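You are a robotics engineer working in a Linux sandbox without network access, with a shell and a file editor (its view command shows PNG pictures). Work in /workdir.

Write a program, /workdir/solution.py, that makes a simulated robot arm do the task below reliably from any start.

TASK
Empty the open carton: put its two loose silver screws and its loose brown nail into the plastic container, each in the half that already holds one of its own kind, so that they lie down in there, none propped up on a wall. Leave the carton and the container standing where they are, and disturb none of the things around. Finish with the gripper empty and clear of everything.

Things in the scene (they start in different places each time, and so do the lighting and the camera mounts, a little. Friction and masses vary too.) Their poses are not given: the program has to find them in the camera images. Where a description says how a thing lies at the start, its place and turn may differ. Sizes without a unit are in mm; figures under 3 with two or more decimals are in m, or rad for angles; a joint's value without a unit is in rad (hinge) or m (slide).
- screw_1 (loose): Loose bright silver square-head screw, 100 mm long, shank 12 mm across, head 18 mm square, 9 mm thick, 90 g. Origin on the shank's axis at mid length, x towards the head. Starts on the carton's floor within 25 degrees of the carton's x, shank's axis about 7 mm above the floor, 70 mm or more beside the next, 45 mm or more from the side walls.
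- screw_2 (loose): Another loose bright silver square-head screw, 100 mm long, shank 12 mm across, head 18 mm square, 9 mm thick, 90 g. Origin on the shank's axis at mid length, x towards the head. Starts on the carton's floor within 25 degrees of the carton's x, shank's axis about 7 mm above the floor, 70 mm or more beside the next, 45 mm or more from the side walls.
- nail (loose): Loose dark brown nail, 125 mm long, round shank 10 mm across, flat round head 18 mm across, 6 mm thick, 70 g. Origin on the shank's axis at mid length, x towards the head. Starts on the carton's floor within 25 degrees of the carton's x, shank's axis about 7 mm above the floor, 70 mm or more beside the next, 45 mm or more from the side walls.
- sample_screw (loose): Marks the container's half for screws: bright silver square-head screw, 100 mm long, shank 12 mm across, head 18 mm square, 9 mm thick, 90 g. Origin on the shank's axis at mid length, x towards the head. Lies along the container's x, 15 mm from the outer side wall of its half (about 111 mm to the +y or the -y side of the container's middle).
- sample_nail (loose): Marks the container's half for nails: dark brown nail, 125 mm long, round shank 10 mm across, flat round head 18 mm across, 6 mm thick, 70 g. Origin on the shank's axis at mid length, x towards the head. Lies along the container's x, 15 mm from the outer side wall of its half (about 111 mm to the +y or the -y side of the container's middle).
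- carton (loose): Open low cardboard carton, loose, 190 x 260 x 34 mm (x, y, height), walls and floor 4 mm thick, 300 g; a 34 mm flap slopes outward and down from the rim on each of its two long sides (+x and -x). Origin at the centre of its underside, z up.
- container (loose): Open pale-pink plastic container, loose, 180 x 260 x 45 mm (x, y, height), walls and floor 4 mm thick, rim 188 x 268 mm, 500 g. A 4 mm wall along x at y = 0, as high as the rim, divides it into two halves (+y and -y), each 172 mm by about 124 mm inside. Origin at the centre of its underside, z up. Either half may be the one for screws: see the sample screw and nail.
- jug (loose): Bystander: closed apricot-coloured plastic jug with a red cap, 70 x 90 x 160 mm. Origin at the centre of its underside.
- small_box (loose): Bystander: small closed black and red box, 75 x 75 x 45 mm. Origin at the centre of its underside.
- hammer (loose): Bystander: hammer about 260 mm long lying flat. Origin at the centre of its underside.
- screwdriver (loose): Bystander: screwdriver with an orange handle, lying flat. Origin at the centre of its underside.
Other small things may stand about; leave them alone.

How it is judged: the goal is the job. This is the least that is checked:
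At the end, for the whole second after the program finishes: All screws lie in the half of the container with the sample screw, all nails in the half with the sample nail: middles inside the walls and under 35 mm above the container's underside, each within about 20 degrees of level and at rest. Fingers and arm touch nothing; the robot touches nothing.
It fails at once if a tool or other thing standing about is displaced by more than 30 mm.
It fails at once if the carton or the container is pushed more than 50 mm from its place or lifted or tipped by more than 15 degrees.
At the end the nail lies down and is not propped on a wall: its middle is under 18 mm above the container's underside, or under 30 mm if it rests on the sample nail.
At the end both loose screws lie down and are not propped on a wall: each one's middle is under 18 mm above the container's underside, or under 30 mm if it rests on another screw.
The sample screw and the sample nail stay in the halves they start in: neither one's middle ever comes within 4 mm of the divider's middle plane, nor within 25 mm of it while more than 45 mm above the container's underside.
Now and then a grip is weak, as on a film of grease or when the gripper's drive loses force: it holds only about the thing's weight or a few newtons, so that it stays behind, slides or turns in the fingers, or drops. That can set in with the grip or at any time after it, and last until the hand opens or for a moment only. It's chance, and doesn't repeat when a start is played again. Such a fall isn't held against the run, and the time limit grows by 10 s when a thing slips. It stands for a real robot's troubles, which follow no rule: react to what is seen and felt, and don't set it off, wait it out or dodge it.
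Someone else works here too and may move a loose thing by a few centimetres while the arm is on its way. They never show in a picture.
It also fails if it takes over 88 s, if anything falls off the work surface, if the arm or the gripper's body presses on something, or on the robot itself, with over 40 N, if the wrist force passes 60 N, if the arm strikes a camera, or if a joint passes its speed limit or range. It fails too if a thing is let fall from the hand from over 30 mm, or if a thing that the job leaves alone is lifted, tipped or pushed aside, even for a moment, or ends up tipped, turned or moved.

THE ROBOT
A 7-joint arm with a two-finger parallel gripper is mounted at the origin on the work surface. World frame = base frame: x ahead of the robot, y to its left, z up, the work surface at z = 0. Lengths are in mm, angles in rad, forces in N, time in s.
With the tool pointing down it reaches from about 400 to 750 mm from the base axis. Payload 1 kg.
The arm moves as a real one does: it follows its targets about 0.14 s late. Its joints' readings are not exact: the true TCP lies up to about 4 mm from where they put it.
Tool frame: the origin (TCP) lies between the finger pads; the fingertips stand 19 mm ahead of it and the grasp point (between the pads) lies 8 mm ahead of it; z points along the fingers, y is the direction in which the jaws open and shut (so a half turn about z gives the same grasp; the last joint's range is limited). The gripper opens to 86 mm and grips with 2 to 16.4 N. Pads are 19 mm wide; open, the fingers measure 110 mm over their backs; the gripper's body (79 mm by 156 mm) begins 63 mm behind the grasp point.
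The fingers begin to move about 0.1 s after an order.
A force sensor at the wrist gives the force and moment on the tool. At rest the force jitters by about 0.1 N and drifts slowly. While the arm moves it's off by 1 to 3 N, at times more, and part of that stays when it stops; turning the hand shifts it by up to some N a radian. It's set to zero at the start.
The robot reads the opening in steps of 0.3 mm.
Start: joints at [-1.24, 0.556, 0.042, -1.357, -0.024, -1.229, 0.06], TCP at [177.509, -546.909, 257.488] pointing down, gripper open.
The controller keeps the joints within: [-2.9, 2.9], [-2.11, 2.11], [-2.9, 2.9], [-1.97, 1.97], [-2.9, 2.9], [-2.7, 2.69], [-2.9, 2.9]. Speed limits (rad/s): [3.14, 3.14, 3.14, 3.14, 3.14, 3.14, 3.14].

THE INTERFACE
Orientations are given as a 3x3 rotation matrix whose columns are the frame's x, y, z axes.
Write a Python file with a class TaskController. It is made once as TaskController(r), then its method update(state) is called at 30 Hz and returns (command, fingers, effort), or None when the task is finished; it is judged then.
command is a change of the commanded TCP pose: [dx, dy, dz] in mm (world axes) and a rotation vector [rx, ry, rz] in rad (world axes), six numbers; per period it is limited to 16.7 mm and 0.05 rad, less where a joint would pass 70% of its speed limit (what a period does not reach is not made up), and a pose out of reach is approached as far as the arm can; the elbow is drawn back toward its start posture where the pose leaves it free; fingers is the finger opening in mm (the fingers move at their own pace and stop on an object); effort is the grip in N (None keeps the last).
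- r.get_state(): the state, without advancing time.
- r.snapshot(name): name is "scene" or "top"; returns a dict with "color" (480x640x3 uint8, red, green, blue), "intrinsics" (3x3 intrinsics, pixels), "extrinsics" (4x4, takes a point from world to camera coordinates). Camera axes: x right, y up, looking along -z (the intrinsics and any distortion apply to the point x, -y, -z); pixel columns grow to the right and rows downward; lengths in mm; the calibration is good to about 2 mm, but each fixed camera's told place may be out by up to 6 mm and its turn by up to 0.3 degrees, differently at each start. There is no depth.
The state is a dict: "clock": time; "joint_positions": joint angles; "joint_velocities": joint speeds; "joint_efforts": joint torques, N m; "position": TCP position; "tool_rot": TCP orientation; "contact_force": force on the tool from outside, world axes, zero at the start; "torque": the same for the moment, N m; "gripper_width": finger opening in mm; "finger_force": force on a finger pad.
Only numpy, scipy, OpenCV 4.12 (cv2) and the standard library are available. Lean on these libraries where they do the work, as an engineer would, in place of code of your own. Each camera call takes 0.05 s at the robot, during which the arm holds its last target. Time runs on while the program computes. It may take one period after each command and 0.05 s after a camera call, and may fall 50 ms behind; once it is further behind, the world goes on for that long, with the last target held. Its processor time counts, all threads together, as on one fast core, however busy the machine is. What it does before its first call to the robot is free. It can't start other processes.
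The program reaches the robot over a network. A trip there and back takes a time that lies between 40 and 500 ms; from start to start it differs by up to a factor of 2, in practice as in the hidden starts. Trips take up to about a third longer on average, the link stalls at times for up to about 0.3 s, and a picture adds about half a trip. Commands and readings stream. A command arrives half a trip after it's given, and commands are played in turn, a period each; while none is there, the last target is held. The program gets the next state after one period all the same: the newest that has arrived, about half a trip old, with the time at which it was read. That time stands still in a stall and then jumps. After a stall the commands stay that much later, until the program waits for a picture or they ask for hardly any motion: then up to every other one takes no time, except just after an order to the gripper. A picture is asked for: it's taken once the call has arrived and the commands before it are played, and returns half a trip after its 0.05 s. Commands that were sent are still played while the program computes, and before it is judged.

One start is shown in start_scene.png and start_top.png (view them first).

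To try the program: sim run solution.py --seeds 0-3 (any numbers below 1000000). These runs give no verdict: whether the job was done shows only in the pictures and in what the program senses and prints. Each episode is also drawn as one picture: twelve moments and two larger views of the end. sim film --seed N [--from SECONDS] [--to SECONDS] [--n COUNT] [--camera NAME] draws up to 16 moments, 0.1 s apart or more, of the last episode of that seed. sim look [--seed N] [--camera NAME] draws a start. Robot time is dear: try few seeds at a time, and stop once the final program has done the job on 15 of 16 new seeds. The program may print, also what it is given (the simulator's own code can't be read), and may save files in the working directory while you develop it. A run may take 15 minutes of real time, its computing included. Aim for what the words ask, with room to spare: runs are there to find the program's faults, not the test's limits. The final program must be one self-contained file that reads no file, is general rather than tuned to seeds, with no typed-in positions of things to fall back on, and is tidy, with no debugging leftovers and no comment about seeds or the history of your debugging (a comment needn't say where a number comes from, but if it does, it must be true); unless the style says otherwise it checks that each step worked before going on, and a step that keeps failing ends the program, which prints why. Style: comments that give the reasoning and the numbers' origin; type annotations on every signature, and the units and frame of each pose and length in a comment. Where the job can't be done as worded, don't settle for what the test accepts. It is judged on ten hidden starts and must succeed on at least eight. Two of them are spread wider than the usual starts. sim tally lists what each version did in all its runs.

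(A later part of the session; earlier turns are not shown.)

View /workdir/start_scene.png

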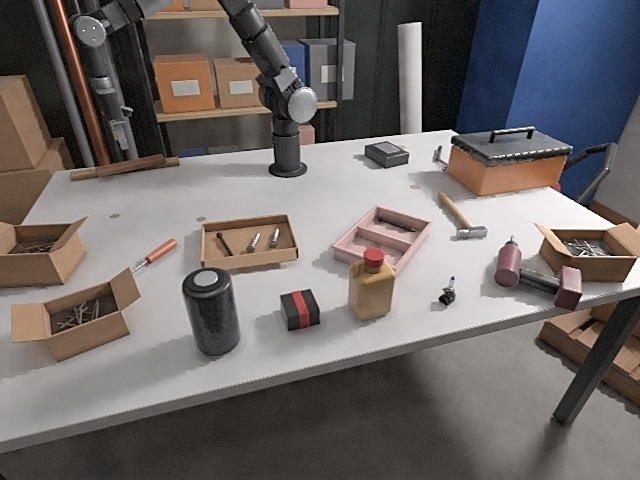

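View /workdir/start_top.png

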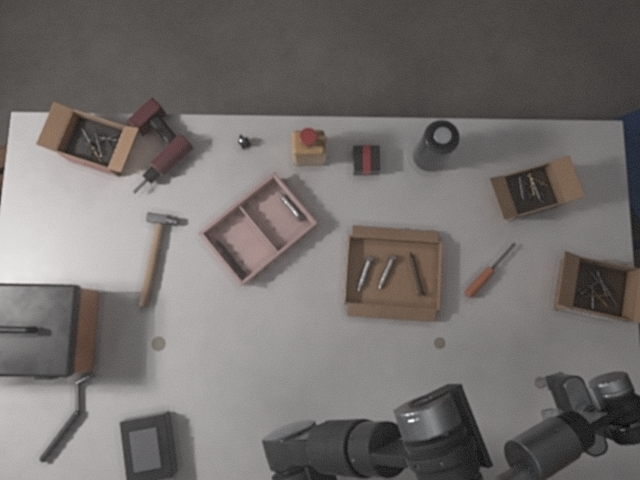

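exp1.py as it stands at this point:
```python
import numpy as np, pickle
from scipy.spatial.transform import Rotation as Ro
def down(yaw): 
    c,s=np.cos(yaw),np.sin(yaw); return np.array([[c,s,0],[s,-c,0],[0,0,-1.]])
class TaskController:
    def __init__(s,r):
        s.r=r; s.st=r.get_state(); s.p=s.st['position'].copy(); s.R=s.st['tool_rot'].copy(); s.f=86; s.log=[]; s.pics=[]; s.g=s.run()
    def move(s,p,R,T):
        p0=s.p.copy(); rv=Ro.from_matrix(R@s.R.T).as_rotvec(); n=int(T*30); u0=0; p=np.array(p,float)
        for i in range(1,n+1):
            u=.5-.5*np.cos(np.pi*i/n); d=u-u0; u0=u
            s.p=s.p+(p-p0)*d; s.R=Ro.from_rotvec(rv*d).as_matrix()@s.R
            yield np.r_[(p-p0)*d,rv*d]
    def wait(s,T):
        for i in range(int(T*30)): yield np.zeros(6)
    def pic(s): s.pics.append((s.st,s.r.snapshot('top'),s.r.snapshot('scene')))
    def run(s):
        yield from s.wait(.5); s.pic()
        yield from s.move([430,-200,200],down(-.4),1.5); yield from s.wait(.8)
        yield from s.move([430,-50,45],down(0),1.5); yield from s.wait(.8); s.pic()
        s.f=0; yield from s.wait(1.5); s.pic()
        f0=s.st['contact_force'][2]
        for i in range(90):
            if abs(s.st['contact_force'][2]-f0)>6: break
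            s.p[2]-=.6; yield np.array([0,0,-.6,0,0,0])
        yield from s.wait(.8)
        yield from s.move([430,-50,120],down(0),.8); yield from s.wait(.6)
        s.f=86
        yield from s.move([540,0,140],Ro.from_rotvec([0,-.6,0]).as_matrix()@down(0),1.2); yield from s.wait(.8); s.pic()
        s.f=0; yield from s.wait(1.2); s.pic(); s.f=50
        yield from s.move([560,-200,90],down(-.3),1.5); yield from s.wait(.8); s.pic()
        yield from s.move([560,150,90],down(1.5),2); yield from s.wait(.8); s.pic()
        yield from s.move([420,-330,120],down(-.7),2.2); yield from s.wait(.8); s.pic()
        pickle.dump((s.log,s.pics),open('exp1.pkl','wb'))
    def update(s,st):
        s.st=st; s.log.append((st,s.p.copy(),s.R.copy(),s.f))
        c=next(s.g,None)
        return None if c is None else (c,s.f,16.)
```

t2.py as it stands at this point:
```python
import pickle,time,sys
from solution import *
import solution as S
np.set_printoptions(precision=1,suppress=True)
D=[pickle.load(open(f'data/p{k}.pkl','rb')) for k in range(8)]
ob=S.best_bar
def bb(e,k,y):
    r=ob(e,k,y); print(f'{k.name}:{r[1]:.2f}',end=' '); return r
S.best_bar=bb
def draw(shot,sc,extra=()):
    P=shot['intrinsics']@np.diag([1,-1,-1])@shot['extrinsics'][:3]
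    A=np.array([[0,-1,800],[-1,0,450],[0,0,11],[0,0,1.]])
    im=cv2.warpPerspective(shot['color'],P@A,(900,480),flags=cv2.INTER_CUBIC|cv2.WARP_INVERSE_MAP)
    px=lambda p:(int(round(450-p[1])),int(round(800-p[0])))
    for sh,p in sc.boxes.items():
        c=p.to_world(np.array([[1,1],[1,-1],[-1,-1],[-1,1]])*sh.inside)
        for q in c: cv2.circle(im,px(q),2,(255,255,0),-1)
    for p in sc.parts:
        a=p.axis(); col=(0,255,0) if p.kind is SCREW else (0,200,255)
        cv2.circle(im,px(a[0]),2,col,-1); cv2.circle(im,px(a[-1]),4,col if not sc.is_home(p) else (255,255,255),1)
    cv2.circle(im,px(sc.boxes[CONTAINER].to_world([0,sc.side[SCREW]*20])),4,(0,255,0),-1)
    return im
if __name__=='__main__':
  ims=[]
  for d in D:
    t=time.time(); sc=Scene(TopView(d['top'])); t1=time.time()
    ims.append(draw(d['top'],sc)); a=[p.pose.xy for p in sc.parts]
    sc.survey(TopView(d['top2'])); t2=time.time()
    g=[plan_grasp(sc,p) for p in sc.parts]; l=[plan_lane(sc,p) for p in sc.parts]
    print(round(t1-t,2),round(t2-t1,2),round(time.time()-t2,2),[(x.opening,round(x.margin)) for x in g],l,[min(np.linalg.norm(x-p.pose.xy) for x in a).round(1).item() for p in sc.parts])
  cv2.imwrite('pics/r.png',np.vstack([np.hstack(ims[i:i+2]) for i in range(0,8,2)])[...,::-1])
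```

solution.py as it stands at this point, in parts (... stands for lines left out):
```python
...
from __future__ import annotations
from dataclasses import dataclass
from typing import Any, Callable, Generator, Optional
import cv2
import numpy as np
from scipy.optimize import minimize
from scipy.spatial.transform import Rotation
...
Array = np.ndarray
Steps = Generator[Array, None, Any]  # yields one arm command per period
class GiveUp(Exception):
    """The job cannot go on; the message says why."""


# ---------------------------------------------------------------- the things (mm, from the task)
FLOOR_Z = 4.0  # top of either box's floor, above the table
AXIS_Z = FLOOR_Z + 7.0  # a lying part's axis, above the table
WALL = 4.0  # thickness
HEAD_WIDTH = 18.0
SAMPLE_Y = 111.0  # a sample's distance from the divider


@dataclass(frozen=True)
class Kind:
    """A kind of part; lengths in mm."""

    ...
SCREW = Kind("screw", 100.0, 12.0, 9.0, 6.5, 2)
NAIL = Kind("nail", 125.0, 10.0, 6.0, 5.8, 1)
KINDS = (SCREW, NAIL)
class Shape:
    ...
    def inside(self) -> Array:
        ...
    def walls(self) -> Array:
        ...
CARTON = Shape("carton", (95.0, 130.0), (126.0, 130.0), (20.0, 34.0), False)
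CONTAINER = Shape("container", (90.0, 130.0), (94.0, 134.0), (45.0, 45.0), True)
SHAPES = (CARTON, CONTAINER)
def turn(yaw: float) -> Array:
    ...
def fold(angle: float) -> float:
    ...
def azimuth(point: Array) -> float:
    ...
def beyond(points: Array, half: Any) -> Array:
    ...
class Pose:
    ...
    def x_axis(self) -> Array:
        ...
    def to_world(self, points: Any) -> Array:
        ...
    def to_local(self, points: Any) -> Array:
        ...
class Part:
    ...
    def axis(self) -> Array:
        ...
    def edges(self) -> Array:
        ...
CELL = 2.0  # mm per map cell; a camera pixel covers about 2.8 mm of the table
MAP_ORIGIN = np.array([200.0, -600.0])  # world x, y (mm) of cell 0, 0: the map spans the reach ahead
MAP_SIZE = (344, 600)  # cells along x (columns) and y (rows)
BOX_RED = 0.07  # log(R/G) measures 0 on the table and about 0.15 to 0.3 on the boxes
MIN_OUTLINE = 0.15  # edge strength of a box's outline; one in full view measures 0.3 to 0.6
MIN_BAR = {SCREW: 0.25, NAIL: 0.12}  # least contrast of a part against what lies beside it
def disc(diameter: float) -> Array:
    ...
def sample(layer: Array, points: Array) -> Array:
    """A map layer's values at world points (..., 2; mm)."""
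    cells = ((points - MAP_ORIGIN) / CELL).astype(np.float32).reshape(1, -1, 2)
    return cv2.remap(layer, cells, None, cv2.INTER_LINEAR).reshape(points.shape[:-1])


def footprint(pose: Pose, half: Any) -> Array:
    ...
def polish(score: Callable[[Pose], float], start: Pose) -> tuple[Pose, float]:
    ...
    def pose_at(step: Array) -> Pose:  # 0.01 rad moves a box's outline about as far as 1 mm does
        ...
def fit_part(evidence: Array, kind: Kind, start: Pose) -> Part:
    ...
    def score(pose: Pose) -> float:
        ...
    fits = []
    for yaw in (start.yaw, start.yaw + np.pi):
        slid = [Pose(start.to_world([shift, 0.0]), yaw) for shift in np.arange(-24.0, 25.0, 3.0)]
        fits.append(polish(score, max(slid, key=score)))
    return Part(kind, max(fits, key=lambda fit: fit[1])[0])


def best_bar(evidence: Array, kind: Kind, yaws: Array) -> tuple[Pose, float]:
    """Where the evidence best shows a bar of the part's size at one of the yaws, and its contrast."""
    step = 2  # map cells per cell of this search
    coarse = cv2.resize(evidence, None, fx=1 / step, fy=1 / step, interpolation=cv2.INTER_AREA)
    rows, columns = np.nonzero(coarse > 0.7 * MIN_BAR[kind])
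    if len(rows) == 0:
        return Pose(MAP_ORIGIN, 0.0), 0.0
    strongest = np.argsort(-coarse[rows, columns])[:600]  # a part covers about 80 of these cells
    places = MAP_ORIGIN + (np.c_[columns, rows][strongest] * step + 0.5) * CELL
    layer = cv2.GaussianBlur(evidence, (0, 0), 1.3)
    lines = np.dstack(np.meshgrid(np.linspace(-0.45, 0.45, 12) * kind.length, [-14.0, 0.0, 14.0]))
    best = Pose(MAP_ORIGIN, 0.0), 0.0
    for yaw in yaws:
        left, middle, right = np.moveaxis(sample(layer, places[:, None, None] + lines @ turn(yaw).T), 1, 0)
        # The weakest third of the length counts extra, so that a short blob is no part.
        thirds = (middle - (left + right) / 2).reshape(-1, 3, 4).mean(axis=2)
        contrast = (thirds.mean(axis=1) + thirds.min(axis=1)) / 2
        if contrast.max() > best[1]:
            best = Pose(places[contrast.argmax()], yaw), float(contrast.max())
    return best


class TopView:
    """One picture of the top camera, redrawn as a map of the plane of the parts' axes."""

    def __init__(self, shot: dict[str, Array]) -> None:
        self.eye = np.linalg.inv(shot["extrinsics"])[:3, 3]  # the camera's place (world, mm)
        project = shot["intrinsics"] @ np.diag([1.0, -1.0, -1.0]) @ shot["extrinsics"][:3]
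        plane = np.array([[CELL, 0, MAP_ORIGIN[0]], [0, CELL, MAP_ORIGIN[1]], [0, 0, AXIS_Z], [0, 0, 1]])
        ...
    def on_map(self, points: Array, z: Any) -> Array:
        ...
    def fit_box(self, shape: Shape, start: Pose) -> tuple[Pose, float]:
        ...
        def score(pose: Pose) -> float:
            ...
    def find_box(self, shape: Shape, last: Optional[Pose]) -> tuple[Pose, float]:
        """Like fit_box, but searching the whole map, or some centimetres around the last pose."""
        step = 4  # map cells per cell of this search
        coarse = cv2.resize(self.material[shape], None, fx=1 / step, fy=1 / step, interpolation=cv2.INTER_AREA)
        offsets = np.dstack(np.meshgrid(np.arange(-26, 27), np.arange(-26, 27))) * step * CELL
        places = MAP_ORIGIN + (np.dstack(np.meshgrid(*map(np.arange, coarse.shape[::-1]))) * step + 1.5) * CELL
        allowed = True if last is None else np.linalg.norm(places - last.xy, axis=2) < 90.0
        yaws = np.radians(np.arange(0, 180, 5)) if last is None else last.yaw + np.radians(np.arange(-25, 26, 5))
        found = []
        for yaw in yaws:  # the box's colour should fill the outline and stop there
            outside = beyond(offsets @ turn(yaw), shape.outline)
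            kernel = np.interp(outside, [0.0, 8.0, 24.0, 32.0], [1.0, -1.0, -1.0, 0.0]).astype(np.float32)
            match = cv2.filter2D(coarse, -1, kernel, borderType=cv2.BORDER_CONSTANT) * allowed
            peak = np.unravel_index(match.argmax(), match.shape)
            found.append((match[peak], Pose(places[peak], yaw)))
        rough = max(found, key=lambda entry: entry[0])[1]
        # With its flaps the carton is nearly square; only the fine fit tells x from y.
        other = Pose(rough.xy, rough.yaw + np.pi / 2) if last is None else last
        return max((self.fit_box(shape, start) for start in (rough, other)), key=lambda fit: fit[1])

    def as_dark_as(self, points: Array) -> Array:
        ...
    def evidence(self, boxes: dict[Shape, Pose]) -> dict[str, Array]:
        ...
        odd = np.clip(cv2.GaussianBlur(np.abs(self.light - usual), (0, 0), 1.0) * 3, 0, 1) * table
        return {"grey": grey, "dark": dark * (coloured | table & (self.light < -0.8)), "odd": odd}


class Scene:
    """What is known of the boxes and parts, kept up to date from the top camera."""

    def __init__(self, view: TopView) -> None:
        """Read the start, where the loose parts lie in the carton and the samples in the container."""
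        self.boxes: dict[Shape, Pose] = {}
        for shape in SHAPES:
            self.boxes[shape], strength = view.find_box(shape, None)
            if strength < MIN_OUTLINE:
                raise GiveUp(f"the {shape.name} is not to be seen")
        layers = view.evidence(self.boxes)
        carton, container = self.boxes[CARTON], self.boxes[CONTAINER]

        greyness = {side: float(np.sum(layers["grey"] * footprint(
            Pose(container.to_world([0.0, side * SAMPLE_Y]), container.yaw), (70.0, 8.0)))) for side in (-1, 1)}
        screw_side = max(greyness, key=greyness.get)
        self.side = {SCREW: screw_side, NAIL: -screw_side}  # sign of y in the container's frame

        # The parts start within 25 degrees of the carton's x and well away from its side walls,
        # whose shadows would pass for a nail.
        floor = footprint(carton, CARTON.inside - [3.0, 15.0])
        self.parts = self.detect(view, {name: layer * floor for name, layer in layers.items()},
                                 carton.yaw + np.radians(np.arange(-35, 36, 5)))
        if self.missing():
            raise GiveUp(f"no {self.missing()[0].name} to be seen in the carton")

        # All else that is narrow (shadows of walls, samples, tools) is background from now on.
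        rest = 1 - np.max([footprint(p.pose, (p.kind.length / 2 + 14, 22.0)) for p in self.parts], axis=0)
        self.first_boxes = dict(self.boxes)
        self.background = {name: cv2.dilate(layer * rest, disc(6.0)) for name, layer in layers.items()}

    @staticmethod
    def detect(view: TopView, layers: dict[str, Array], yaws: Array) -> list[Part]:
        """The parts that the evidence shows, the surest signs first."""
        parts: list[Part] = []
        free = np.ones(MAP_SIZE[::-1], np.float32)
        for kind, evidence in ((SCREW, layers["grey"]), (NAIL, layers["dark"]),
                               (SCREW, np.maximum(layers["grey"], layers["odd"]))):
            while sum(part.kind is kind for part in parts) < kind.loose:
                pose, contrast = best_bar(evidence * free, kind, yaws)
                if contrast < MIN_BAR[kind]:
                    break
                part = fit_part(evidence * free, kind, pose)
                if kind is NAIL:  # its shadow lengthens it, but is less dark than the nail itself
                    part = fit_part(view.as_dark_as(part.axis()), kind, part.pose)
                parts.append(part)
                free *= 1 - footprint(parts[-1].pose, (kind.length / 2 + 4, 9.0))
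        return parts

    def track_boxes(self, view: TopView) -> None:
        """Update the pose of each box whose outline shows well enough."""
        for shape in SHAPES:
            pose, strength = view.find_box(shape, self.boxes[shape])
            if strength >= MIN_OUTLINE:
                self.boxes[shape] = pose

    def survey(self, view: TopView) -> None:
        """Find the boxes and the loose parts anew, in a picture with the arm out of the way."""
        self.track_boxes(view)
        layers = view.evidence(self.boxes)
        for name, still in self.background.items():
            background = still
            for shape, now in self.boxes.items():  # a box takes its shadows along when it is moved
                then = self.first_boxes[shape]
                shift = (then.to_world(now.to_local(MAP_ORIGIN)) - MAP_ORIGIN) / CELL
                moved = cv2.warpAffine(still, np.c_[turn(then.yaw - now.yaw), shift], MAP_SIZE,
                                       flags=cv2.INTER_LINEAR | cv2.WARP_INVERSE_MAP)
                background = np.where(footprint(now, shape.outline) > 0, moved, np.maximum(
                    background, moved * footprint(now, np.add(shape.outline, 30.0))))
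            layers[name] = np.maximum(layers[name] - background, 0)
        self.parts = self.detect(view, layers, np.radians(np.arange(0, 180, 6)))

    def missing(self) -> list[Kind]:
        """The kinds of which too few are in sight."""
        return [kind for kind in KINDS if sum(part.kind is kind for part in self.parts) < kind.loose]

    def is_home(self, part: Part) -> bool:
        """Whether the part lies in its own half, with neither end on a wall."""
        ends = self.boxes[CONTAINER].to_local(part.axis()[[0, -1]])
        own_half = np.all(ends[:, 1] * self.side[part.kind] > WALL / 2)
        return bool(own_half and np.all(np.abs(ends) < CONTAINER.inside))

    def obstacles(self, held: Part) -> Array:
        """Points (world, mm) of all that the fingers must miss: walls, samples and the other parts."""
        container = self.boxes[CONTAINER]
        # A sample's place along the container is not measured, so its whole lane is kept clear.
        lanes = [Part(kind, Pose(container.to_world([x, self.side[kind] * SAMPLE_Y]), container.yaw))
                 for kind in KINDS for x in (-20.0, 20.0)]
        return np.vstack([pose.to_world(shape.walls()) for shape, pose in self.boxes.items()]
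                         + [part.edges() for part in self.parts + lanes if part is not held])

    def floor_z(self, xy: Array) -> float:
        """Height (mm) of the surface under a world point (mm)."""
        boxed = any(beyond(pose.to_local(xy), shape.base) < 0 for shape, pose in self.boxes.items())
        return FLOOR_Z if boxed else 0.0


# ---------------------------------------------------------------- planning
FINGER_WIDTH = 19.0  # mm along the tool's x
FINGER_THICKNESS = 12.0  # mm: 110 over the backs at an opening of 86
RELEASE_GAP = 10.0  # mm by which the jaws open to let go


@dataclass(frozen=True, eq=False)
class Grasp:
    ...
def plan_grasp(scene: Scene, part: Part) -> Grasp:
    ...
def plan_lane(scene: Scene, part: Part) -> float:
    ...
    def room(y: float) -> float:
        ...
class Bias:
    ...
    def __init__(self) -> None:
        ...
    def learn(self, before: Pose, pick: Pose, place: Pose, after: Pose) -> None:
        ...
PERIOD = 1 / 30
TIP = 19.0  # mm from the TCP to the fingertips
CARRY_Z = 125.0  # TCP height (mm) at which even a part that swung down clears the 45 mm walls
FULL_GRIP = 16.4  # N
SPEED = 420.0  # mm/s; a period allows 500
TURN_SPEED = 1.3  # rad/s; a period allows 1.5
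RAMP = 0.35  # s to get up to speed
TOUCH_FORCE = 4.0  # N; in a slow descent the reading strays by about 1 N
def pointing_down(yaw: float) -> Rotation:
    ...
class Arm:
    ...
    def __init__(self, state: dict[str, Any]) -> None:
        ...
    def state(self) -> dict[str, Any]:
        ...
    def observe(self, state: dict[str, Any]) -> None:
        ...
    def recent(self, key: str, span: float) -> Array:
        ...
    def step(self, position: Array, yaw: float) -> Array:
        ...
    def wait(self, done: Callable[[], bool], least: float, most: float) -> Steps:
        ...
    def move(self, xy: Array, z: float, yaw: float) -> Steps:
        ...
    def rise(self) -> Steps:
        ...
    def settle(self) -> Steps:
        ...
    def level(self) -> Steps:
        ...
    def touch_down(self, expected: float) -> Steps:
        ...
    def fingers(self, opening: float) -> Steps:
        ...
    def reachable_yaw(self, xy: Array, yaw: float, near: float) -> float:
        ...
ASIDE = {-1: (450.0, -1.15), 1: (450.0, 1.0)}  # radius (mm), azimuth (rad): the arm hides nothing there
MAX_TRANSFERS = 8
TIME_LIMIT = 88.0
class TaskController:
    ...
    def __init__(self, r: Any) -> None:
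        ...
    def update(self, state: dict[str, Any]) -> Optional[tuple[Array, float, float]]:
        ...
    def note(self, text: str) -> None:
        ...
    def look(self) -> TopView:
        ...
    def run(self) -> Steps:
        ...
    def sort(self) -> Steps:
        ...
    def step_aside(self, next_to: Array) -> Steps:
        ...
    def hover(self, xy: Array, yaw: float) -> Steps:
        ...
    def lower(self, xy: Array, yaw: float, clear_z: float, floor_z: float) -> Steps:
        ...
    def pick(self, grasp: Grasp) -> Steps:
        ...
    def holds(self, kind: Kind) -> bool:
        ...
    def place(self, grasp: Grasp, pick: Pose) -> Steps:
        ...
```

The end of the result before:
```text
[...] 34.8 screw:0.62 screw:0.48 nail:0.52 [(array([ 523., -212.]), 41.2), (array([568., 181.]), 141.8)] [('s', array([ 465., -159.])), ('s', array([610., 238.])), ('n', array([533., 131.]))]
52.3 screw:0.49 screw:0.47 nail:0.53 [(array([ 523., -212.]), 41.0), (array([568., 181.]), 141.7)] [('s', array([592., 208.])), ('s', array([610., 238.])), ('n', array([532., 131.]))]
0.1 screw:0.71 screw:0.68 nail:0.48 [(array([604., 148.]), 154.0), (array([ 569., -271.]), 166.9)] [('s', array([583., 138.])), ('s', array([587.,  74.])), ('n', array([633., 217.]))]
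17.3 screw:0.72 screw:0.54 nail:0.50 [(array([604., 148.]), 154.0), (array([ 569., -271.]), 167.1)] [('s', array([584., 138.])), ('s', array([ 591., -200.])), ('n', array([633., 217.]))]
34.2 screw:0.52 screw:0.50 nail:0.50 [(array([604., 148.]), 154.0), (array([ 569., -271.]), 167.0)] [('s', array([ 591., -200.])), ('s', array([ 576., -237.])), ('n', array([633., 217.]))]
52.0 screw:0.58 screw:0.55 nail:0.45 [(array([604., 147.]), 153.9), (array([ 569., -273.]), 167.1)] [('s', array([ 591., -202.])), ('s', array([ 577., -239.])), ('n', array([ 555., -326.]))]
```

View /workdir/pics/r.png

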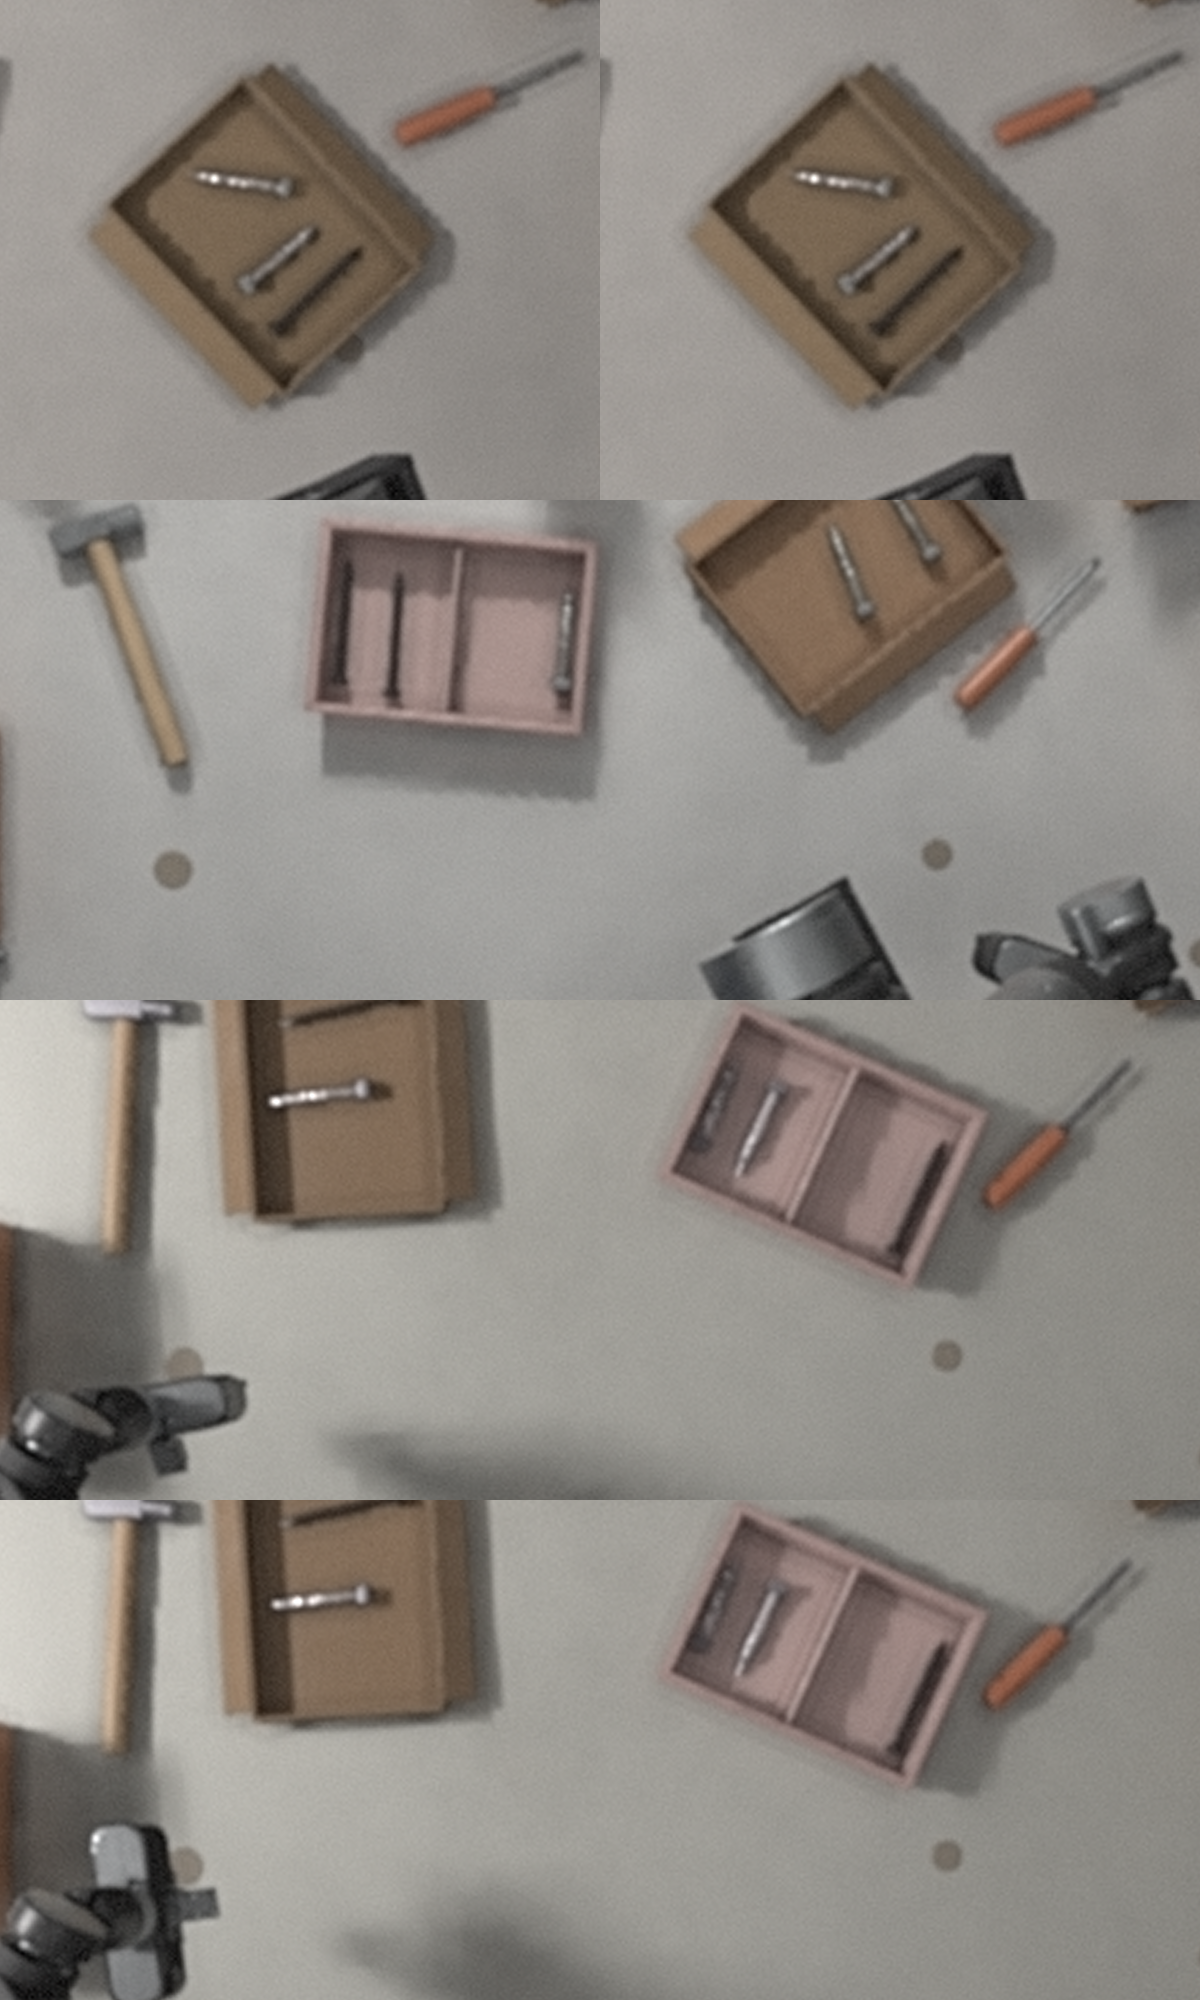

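```bash
cd /workdir; python3 - <<'E'
import re
s=open('exp1.py').read()
a=s.index("        yield from s.wait(.5); s.pic()"); b=s.index("        pickle.dump")
s=s[:a]+'''        s.p=np.array([177.509,-546.909,257.488]); s.R=down(np.arctan2(s.R[1,0],s.R[0,0])); s.f=40
        def rep(): print(s.p.round(),s.st['position'].round(1),(Ro.from_matrix(s.st['tool_rot']@s.R.T).as_rotvec()).round(3),s.st['joint_positions'].round(2))
        for r,z in((420,125),(380,125),(350,125),(350,30),(320,30),(420,30),(420,125)):
            yield from s.move([r*.6,-r*.8,z],down(-.93),1.2 if s.p[2]>200 else .7); yield from s.wait(.7); rep()
        yield from s.move([700,-200,125],down(0),1.8); yield from s.wait(.7); rep(); s.pic()
        s.f=0; yield from s.wait(.6); s.pic()
        for r in(730,760,790):
            yield from s.move([r*.97,-r*.243,125],down(-.2),.6); yield from s.wait(.7); rep()
'''+s[b:]
open('exp2.py','w').write(s.replace('exp1.pkl','exp2.pkl'))
E
sim run exp2.py --seeds 113; python3 - <<'E'
import pickle,cv2,numpy as np
log,pics=pickle.load(open('/workdir/exp2.pkl','rb')); o=[]
for st,t,s in pics:
    P=s['intrinsics']@np.diag([1,-1,-1])@s['extrinsics'][:3]; u=P@np.r_[st['position']+[0,0,30],1]; print(u[2]/388); u=(u[:2]/u[2]).astype(int)
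    o.append(cv2.resize(s['color'][u[1]-50:u[1]+40,u[0]-55:u[0]+55],None,fx=8,fy=8,interpolation=cv2.INTER_CUBIC))
cv2.imwrite('/workdir/pics/r.png',np.hstack(o)[...,::-1])
E
```

View /workdir/pics/r.png

```text
seed 113: ran (19.28 s)
  peaks (forces smoothed over 0.04 s; joint_speed as a share of its limit): {'wrist_N': 2.39, 'joint_speed': 0.68}
  printed:
    [ 252. -336.  125.] [ 251.8 -336.1  125.1] [ 0.    -0.    -0.001] [-0.74  0.5  -0.17 -1.96  0.13 -0.69 -0.06]
    [ 228. -304.  125.] [ 228.  -304.2  125. ] [-0.    -0.    -0.001] [-0.47  0.59 -0.56 -1.96  0.46 -0.72 -0.37]
    [ 210. -280.  125.] [ 210.  -279.9  125.1] [ 0.    -0.    -0.001] [-0.26  0.76 -0.92 -1.97  0.83 -0.84 -0.71]
    [ 210. -280.   30.] [ 210.4 -280.2   30. ] [ 0.001  0.001 -0.   ] [-0.25  1.49 -1.39 -1.97  1.57 -1.37 -1.28]
    [ 192. -256.   30.] [ 206.7 -275.8   32.3] [ 0.016  0.012 -0.001] [-0.25  1.49 -1.4  -1.97  1.55 -1.39 -1.27]
    [ 252. -336.   30.] [ 264.1 -356.4   31.7] [ 0.015  0.021 -0.002] [-0.32  1.33 -1.19 -1.68  1.33 -1.18 -0.97]
    [ 252. -336.  125.] [ 266.8 -356.1  127.6] [ 0.015  0.012 -0.001] [-0.35  0.91 -0.93 -1.68  0.84 -1.02 -0.65]
    [ 700. -200.  125.] [ 714.9 -219.9  125.9] [ 0.     0.022 -0.001] [-0.24  1.15 -0.11 -0.6   0.09 -1.42 -0.3 ]
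    [ 708. -177.  125.] [ 725.  -194.6  129.1] [0.003 0.016 0.003] [-0.24  1.11  0.05 -0.63 -0.04 -1.41 -0.02]
    [ 737. -185.  125.] [ 752.8 -204.9  128.5] [ 0.003  0.017 -0.002] [-0.27  1.22  0.2  -0.37 -0.19 -1.58  0.  ]
    [ 766. -192.  125.] [ 768.4 -210.3  122.7] [ 0.007  0.028 -0.002] [-0.41  1.25  1.05 -0.34 -0.98 -1.74  0.09]
seed 113 drawn, picture: /workdir/pics/film_47_113.png
1 run
2.2629668941855936
2.2609900904738374
```

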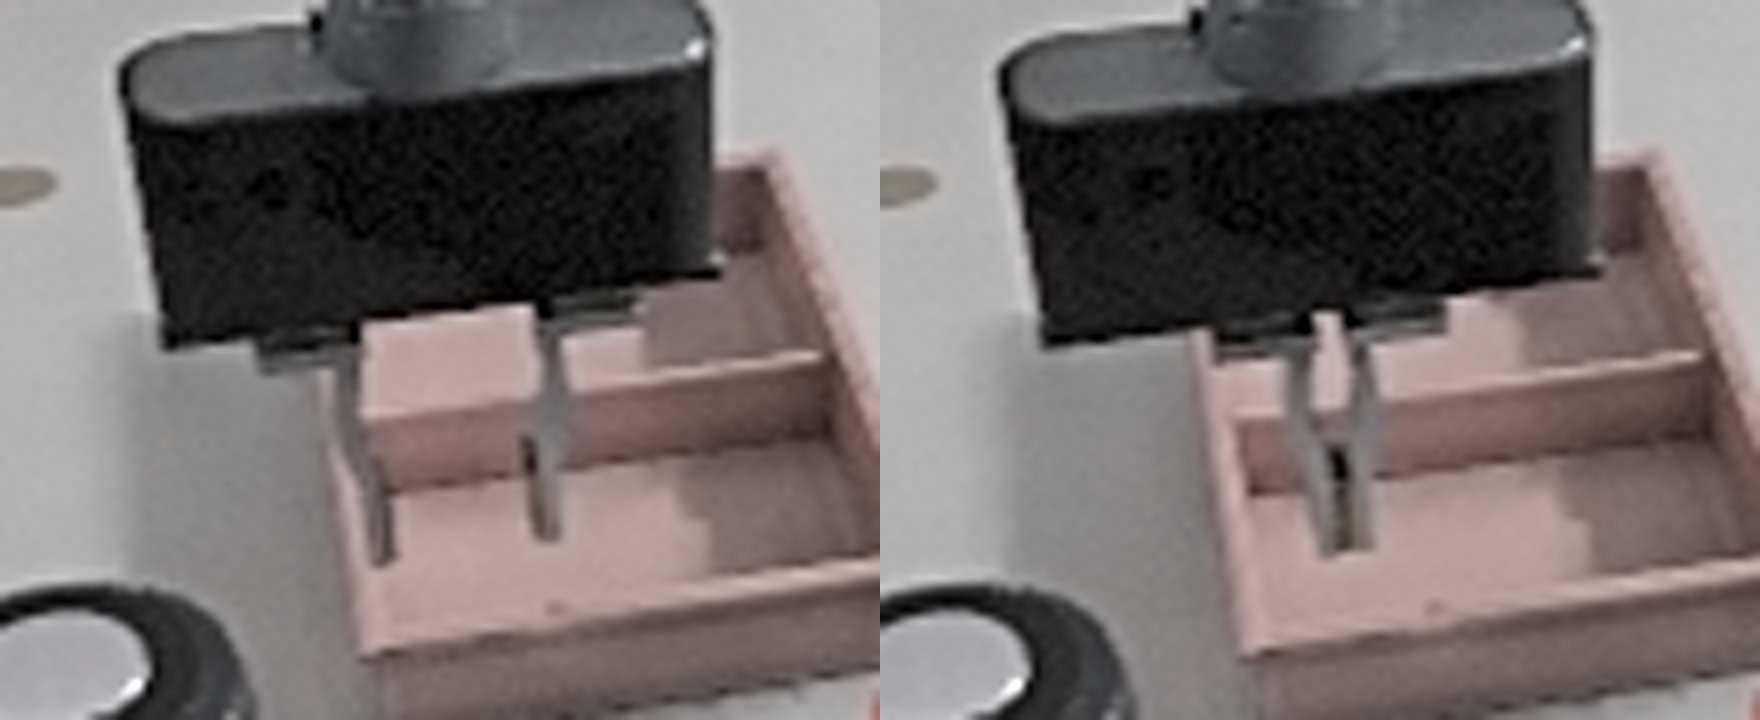

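```bash
cd /workdir; python3 - <<'E'
s=open('solution.py').read()
def rep(a,b):
    global s
    assert s.count(a)==1,(s.count(a),a); s=s.replace(a,b)
def between(a,b,new):
    global s
    i=s.index(a); j=s.index(b,i) if b else len(s); s=s[:i]+new+s[j:]

between('def best_bar','class TopView','''def best_bar(evidence: Array, kind: Kind) -> tuple[Pose, float]:
    """Where the evidence best shows a bar of the part's size, and the bar's contrast."""
    best = Pose(MAP_ORIGIN, 0.0), 0.0
    layer = cv2.GaussianBlur(evidence, (0, 0), 1.3)
    # The middle of a bar lies on a crest of the evidence.
    crest = (layer > MIN_BAR[kind]) & (layer >= 0.85 * cv2.dilate(layer, disc(6.0)))
    rows, columns = np.nonzero(crest[::2, ::2])
    if len(rows) == 0:
        return best
    places = MAP_ORIGIN + np.c_[columns, rows] * 2 * CELL
    along = np.r_[np.linspace(-0.45, 0.45, 12) * kind.length, np.outer([-1, 1], kind.length / 2 + np.array([18, 28])).flat]
    lines = np.dstack(np.meshgrid(along, [-14.0, 0.0, 14.0]))
    for yaw in np.radians(np.arange(0, 180, 6)):
        left, middle, right = np.moveaxis(sample(layer, places[:, None, None] + lines @ turn(yaw).T), 1, 0)
        ridge = middle - (left + right) / 2
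        # The weakest third counts extra, so that a short blob is no part. Nor is a line that runs
        # on beyond either end, like the shadow of a wall.
        thirds = ridge[:, :12].reshape(-1, 3, 4).mean(axis=2)
        overrun = np.maximum(ridge[:, 12:].reshape(-1, 2, 2).mean(axis=2).max(axis=1), 0)
        contrast = (thirds.mean(axis=1) + thirds.min(axis=1)) / 2 - 0.7 * overrun
        if contrast.max() > best[1]:
            best = Pose(places[contrast.argmax()], yaw), float(contrast.max())
    return best


''')
rep('''astype(np.float32).reshape(1, -1, 2)
    return cv2.remap''','''astype(np.float32).reshape(len(points), -1, 2)
    return cv2.remap''')
rep('''        for yaw in yaws:  # the box's colour should fill the outline and stop there
            outside = beyond(offsets @ turn(yaw), shape.outline)
            kernel = np.interp(outside, [0.0, 8.0, 24.0, 32.0], [1.0, -1.0, -1.0, 0.0]).astype(np.float32)
''','''        for yaw in yaws:
            # The box's colour should stop at the outline. The inside counts little: the arm may hide it.
            outside = beyond(offsets @ turn(yaw), shape.outline)
            kernel = np.interp(outside, [-20, -12, -3, 3, 12, 20], [0.1, 1, 1, -1, -1, 0]).astype(np.float32)
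''')
between('    def __init__(self, view: TopView) -> None:\n        """Read','    def missing','''    def __init__(self, view: TopView) -> None:
        """Read the start, where the loose parts lie in the carton and the samples in the container."""
        self.eye = view.eye
        self.boxes: dict[Shape, Pose] = {}
        for shape in SHAPES:
            self.boxes[shape], strength = view.find_box(shape, None)
            if strength < MIN_OUTLINE:
                raise GiveUp(f"the {shape.name} is not to be seen")
        layers = view.evidence(self.boxes)
        carton, container = self.boxes[CARTON], self.boxes[CONTAINER]

        greyness = {side: float(np.sum(layers["grey"] * footprint(
            Pose(container.to_world([0.0, side * SAMPLE_Y]), container.yaw), (70.0, 8.0)))) for side in (-1, 1)}
        screw_side = max(greyness, key=greyness.get)
        self.side = {SCREW: screw_side, NAIL: -screw_side}  # sign of y in the container's frame

        floor = footprint(carton, CARTON.base)
        self.parts = self.detect(view, {name: layer * floor for name, layer in layers.items()})
        if self.missing():
            raise GiveUp(f"a {self.missing()[0].name} is not to be seen in the carton")

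        # All else that is narrow (shadows of walls, samples, tools) is background from now on.
        rest = 1 - np.max([footprint(p.pose, (p.kind.length / 2 + 14, 22.0)) for p in self.parts], axis=0)
        self.first_boxes = dict(self.boxes)
        self.background = {name: cv2.dilate(layer * rest, disc(6.0)) for name, layer in layers.items()}
        self.spill = np.zeros(MAP_SIZE[::-1], np.float32)  # map layer: where a dropped part may lie

    @staticmethod
    def detect(view: TopView, layers: dict[str, Array]) -> list[Part]:
        """The loose parts that the evidence shows, the surest signs first."""
        parts: list[Part] = []
        free = np.ones(MAP_SIZE[::-1], np.float32)
        for kind, evidence in ((SCREW, layers["grey"]), (NAIL, layers["dark"]),
                               (SCREW, np.maximum(layers["grey"], layers["odd"]))):
            while sum(part.kind is kind for part in parts) < kind.loose:
                pose, contrast = best_bar(evidence * free, kind)
                if contrast < MIN_BAR[kind]:
                    break
                part = fit_part(evidence * free, kind, pose)
                if kind is NAIL:  # its shadow lengthens it, but is less dark than the nail itself
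                    part = fit_part(view.as_dark_as(part.axis()), kind, part.pose)
                parts.append(part)
                free *= 1 - footprint(part.pose, (kind.length / 2 + 4, 9.0))
        return parts

    def follow_box(self, view: TopView, shape: Shape) -> bool:
        """Whether the box was moved, judged with the arm over it; if so it is updated with its contents."""
        then = self.boxes[shape]
        now, strength = view.find_box(shape, then)
        corners = np.array([[1, 1], [-1, -1]]) * shape.base
        # Half hidden, a box is found up to about 6 mm off at its corners.
        shift = np.linalg.norm(now.to_world(corners) - then.to_world(corners), axis=1).max()
        if shift < 9.0 or strength < max(MIN_OUTLINE, 1.2 * view.fit_box(shape, then)[1] * (shift > 20.0)):
            return False
        self.parts = [Part(part.kind, Pose(now.to_world(then.to_local(part.pose.xy)), part.pose.yaw + now.yaw - then.yaw))
                      if self.box_under(part.pose.xy) is shape else part for part in self.parts]
        self.boxes[shape] = now
        return True

    def expect_spill(self, start: Array, end: Array) -> None:
        """Note that a part may have fallen on the table between these world points (mm)."""
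        way = Pose((start + end) / 2, azimuth(end - start))
        self.spill = np.maximum(self.spill, footprint(way, (np.linalg.norm(end - start) / 2 + 150.0, 200.0)))

    def survey(self, view: TopView) -> None:
        """Find the boxes and the loose parts anew, in a picture with the arm out of the way."""
        for shape in SHAPES:
            self.boxes[shape], strength = view.find_box(shape, self.boxes[shape])
            if strength < MIN_OUTLINE:
                raise GiveUp(f"the {shape.name} is no longer to be seen")
        layers = view.evidence(self.boxes)
        searched = np.max([self.spill] + [footprint(pose, shape.outline) for shape, pose in self.boxes.items()], axis=0)
        for name, still in self.background.items():
            background = still
            for shape, now in self.boxes.items():  # a box takes its shadows along when it is moved
                then = self.first_boxes[shape]
                shift = (then.to_world(now.to_local(MAP_ORIGIN)) - MAP_ORIGIN) / CELL
                moved = cv2.warpAffine(still, np.c_[turn(then.yaw - now.yaw), shift], MAP_SIZE,
                                       flags=cv2.INTER_LINEAR | cv2.WARP_INVERSE_MAP)
                background = np.where(footprint(now, shape.outline) > 0, moved, np.maximum(
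                    background, moved * footprint(now, np.add(shape.outline, 30.0))))
            layers[name] = np.maximum(layers[name] - background, 0) * searched
        self.parts = self.detect(view, layers)

''')
between('    def is_home','    def obstacles','''    def is_home(self, part: Part, strict: bool = True) -> bool:
        """Whether the part lies in its own half; if strict, with neither end so near a wall that it may be on it."""
        ends = part.axis()[[0, -1]]
        outward = np.outer([-1.0, 1.0], part.pose.x_axis)
        # An end that is up on the rim lies nearer to the camera's foot than the map shows it.
        parallax = (self.eye[:2] - ends) * RIM_Z / self.eye[2]
        reach = np.maximum(np.sum(parallax * outward, axis=1, keepdims=True), 0) + 1.0 if strict else -5.0
        ends = self.boxes[CONTAINER].to_local(ends + outward * reach)
        return bool(np.all(ends[:, 1] * self.side[part.kind] > 0) and np.all(np.abs(ends) < CONTAINER.inside + [0, 2]))

    def walls(self) -> Array:
        """Points (world, mm) that cover the walls of both boxes."""
        return np.vstack([pose.to_world(shape.walls()) for shape, pose in self.boxes.items()])

''')
rep('''        return np.vstack([pose.to_world(shape.walls()) for shape, pose in self.boxes.items()]
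                         + [part.edges() for part in self.parts + lanes if part is not held])''','''        return np.vstack([self.walls()] + [part.edges() for part in self.parts + lanes if part is not held])''')
between('    def floor_z','# ---------------------------------------------------------------- planning','''    def box_under(self, xy: Array) -> Optional[Shape]:
        """The box that a world point (mm) is in, if any."""
        return next((shape for shape, pose in self.boxes.items() if beyond(pose.to_local(xy), shape.base) < 0), None)


''')
rep("WALL = 4.0  # thickness\n","WALL = 4.0  # thickness\nRIM_Z = 45.0  # height of the container's walls; the carton's are 34\n")
open('solution.py','w').write(s)
E
sed -i 's/def bb(e,k,y):/def bb(e,k):/; s/r=ob(e,k,y)/r=ob(e,k)/' t2.py
cat > t7.py <<'E'
from t4 import *
np.set_printoptions(precision=0)
# start detection: best and runner-up
for k,d in list(enumerate(D))+Q:
    t=time.time(); v=TopView(d['top']); sc=Scene(v); t=time.time()-t; L=v.evidence(sc.boxes); fl=footprint(sc.boxes[CARTON],CARTON.base)
    fr=lambda ps:1-np.max([footprint(p.pose,(p.kind.length/2+4,9.)) for p in ps],axis=0)
    n1=ob(L['dark']*fl*fr(sc.parts[:2]),NAIL)[1]; n2=ob(L['dark']*fl*fr(sc.parts),NAIL)[1]; s2=ob(L['grey']*fl*fr(sc.parts[:1]),SCREW)[1]; s3=ob(L['grey']*fl*fr(sc.parts[:2]),SCREW)[1]
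    ct=sc.boxes[CONTAINER]
    gs=[float(np.sum(L["grey"] * footprint(Pose(ct.to_world([0.0, sd_ * SAMPLE_Y]), ct.yaw), (70.0, 8.0)))) for sd_ in (sc.side[SCREW],sc.side[NAIL])]
    g=[plan_grasp(sc,p) for p in sc.parts]
    cap=cv2.morphologyEx(((v.red>.5)).astype(np.uint8),cv2.MORPH_OPEN,disc(30)); n,l,stt,c=cv2.connectedComponentsWithStats(cap)
    c=[MAP_ORIGIN+x*CELL for x in c[1:]]; c=[v.eye[:2]+(x-v.eye[:2])*(v.eye[2]-160)/(v.eye[2]-11) for x in c if abs(x[1])<300]
    hands=[x.hand for x in g]+[Pose(ct.to_world([0,y*70]),ct.yaw) for y in(-1,1)]
    cl=[int(min(beyond(h.to_local(x),(40,78)) for h in hands)) for x in c]
    rr=[np.hypot(*h.xy) for h in hands]
    print(k,f"nail {n1:.2f}/{n2:.2f} screw {s2:.2f}/{s3:.2f} side {gs[0]:.0f}/{gs[1]:.0f} t {t:.2f} r {min(rr):.0f}-{max(rr):.0f}",'m',[round(x.margin) for x in g],'jug',*c,cl)
# tracking under the arm
rng=np.random.default_rng(0); errs=[]; fa=0
for f in range(1,5):
    shots=[(st,x) for n,st,x in pickle.load(open(f'runs/{f:03d}.pkl','rb'))[0] if n=='top']; sc=Scene(TopView(shots[0][1])); true=dict(sc.boxes)
    for st,x in shots[1:]:
        v=TopView(x); sh=sc.box_under(st['position'][:2])
        if sh is None: continue
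        fa+=sc.follow_box(v,sh); sc.boxes=dict(true)
        for i in range(3):
            a=rng.uniform(0,6.3); sc.boxes[sh]=Pose(true[sh].xy+turn(a)@[rng.uniform(15,45),0],true[sh].yaw+rng.uniform(-.2,.2))
            m=sc.follow_box(v,sh); errs.append((m,np.linalg.norm(sc.boxes[sh].xy-true[sh].xy),np.degrees(abs(sc.boxes[sh].yaw-true[sh].yaw)))); sc.boxes=dict(true)
e=np.array(errs); print('false alarms',fa,'n',len(e),'found',e[:,0].mean(),'err',np.sort(e[:,1])[-8:],np.sort(e[:,2])[-8:])
E
python3 t7.py
```

```text
0 nail 0.48/0.29 screw 0.56/0.00 side 140/52 t 0.19 r 514-702 m [15, 14, 16] jug [754.  36.] [207]
1 nail 0.33/0.18 screw 0.63/0.23 side 165/20 t 0.18 r 496-655 m [16, 15, 23] jug [750.  22.] [202]
2 nail 0.46/0.28 screw 0.67/0.22 side 177/20 t 0.18 r 597-665 m [15, 16, 16] jug [801.  57.] [151]
3 nail 0.52/0.35 screw 0.50/0.00 side 154/25 t 0.18 r 527-652 m [15, 20, 18] jug [778.  45.] [172]
4 nail 0.54/0.32 screw 0.48/0.07 side 128/14 t 0.17 r 553-686 m [18, 20, 12] jug [768.  74.] [149]
5 nail 0.43/0.24 screw 0.58/0.00 side 134/59 t 0.19 r 466-656 m [16, 10, 15] jug [790.  28.] [143]
6 nail 0.47/0.26 screw 0.57/0.27 side 144/48 t 0.18 r 514-658 m [14, 21, 20] jug [798.  58.] [99]
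7 nail 0.34/0.25 screw 0.61/0.00 side 155/26 t 0.19 r 547-687 m [17, 16, 16] jug [827.  30.] [70]
100 nail 0.34/0.21 screw 0.47/0.00 side 146/69 t 0.18 r 507-650 m [21, 19, 16] jug []
101 nail 0.43/0.29 screw 0.56/0.00 side 99/38 t 0.18 r 475-576 m [24, 14, 14] jug [799.  62.] [261]
102 nail 0.46/0.17 screw 0.65/0.00 side 134/48 t 0.18 r 535-684 m [20, 15, 13] jug [820. 140.] [67]
103 nail 0.33/0.28 screw 0.62/0.33 side 136/57 t 0.19 r 485-679 m [14, 18, 22] jug [773. 102.] [210]
104 nail 0.48/0.37 screw 0.55/0.24 side 154/56 t 0.18 r 539-636 m [15, 19, 18] jug [818.  50.] [96]
105 nail 0.48/0.41 screw 0.58/0.05 side 197/40 t 0.18 r 491-673 m [22, 13, 21] jug [822.  79.] [173]
106 nail 0.49/0.39 screw 0.50/0.00 side 134/43 t 0.18 r 497-656 m [14, 14, 20] jug [810.  90.] [145]
107 nail 0.52/0.25 screw 0.52/0.04 side 152/48 t 0.18 r 483-710 m [19, 10, 20] jug []
108 nail 0.48/0.43 screw 0.63/0.17 side 219/35 t 0.18 r 455-640 m [16, 14, 24] jug [774.  43.] [207]
109 nail 0.33/0.33 screw 0.57/0.28 side 171/15 t 0.18 r 479-726 m [14, 20, -9] jug [785.  31.] [114]
110 nail 0.53/0.34 screw 0.56/0.00 side 189/13 t 0.18 r 467-600 m [9, 18, 18] jug [782.  47.] [122]
111 nail 0.54/0.27 screw 0.54/0.00 side 146/14 t 0.18 r 431-620 m [15, 13, 22] jug [793.  74.] [138]
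112 nail 0.48/0.34 screw 0.63/0.00 side 199/31 t 0.18 r 468-644 m [18, 14, 14] jug [788.  99.] [193]
113 nail 0.37/0.30 screw 0.59/0.26 side 162/25 t 0.18 r 503-642 m [24, 14, 15] jug [759.  94.] [219]
114 nail 0.32/0.28 screw 0.66/0.45 side 194/78 t 0.18 r 455-634 m [16, 18, 20] jug [817.   6.] [188]
115 nail 0.36/0.25 screw 0.52/0.08 side 104/102 t 0.17 r 487-607 m [14, 16, 18] jug [750.  99.] [197]
116 nail 0.34/0.29 screw 0.72/0.10 side 128/39 t 0.17 r 432-641 m [21, 18, 15] jug [825.  98.] [313]
117 nail 0.54/0.45 screw 0.55/0.33 side 162/33 t 0.17 r 504-644 m [12, 12, 18] jug [769. 106.] [192]
118 nail 0.39/0.32 screw 0.56/0.25 side 165/54 t 0.17 r 482-616 m [20, 17, 19] jug [767. 102.] [105]
119 nail 0.44/0.35 screw 0.50/0.00 side 182/43 t 0.17 r 531-661 m [14, 18, 14] jug [745.  60.] [97]
120 nail 0.48/0.42 screw 0.54/0.00 side 187/59 t 0.17 r 468-672 m [16, 18, 12] jug [761.  46.] [170]
121 nail 0.33/0.21 screw 0.67/0.20 side 148/68 t 0.17 r 542-666 m [24, 16, 17] jug [820.  29.] [67]
122 nail 0.36/0.34 screw 0.61/0.17 side 183/77 t 0.17 r 431-594 m [24, 18, 15] jug [810.  62.] [259]
123 nail 0.26/0.24 screw 0.66/0.24 side 168/55 t 0.17 r 482-525 m [24, 10, 9] jug [807.  71.] [256]
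124 nail 0.41/0.34 screw 0.44/0.00 side 141/31 t 0.18 r 473-679 m [14, 16, 12] jug [800. 102.] [243]
125 nail 0.30/0.26 screw 0.64/0.22 side 199/45 t 0.18 r 511-668 m [23, 16, 15] jug []
126 nail 0.52/0.38 screw 0.59/0.00 side 144/45 t 0.17 r 491-629 m [12, 14, 24] jug [754.  21.] [178]
127 nail 0.37/0.27 screw 0.65/0.13 side 166/49 t 0.17 r 462-579 m [16, 17, 15] jug [750.  43.] [226]
128 nail 0.49/0.18 screw 0.61/0.00 side 174/54 t 0.17 r 473-626 m [17, 17, 16] jug [816.  96.] [221]
129 nail 0.48/0.21 screw 0.63/0.00 side 157/62 t 0.16 r 464-667 m [15, 20, 11] jug [815.  78.] [80]
130 nail 0.52/0.22 screw 0.61/0.00 side 168/47 t 0.16 r 441-593 m [15, 16, 16] jug [744. 108.] [107]
131 nail 0.37/0.31 screw 0.55/0.21 side 137/27 t 0.17 r 499-637 m [18, 17, 18] jug [745.  98.] [154]
false alarms 0 n 114 found 0.2719298245614035 err [ 43.  44.  44.  44.  44.  82. 125. 125.] [11. 11. 11. 11. 11. 11. 11. 11.]
```

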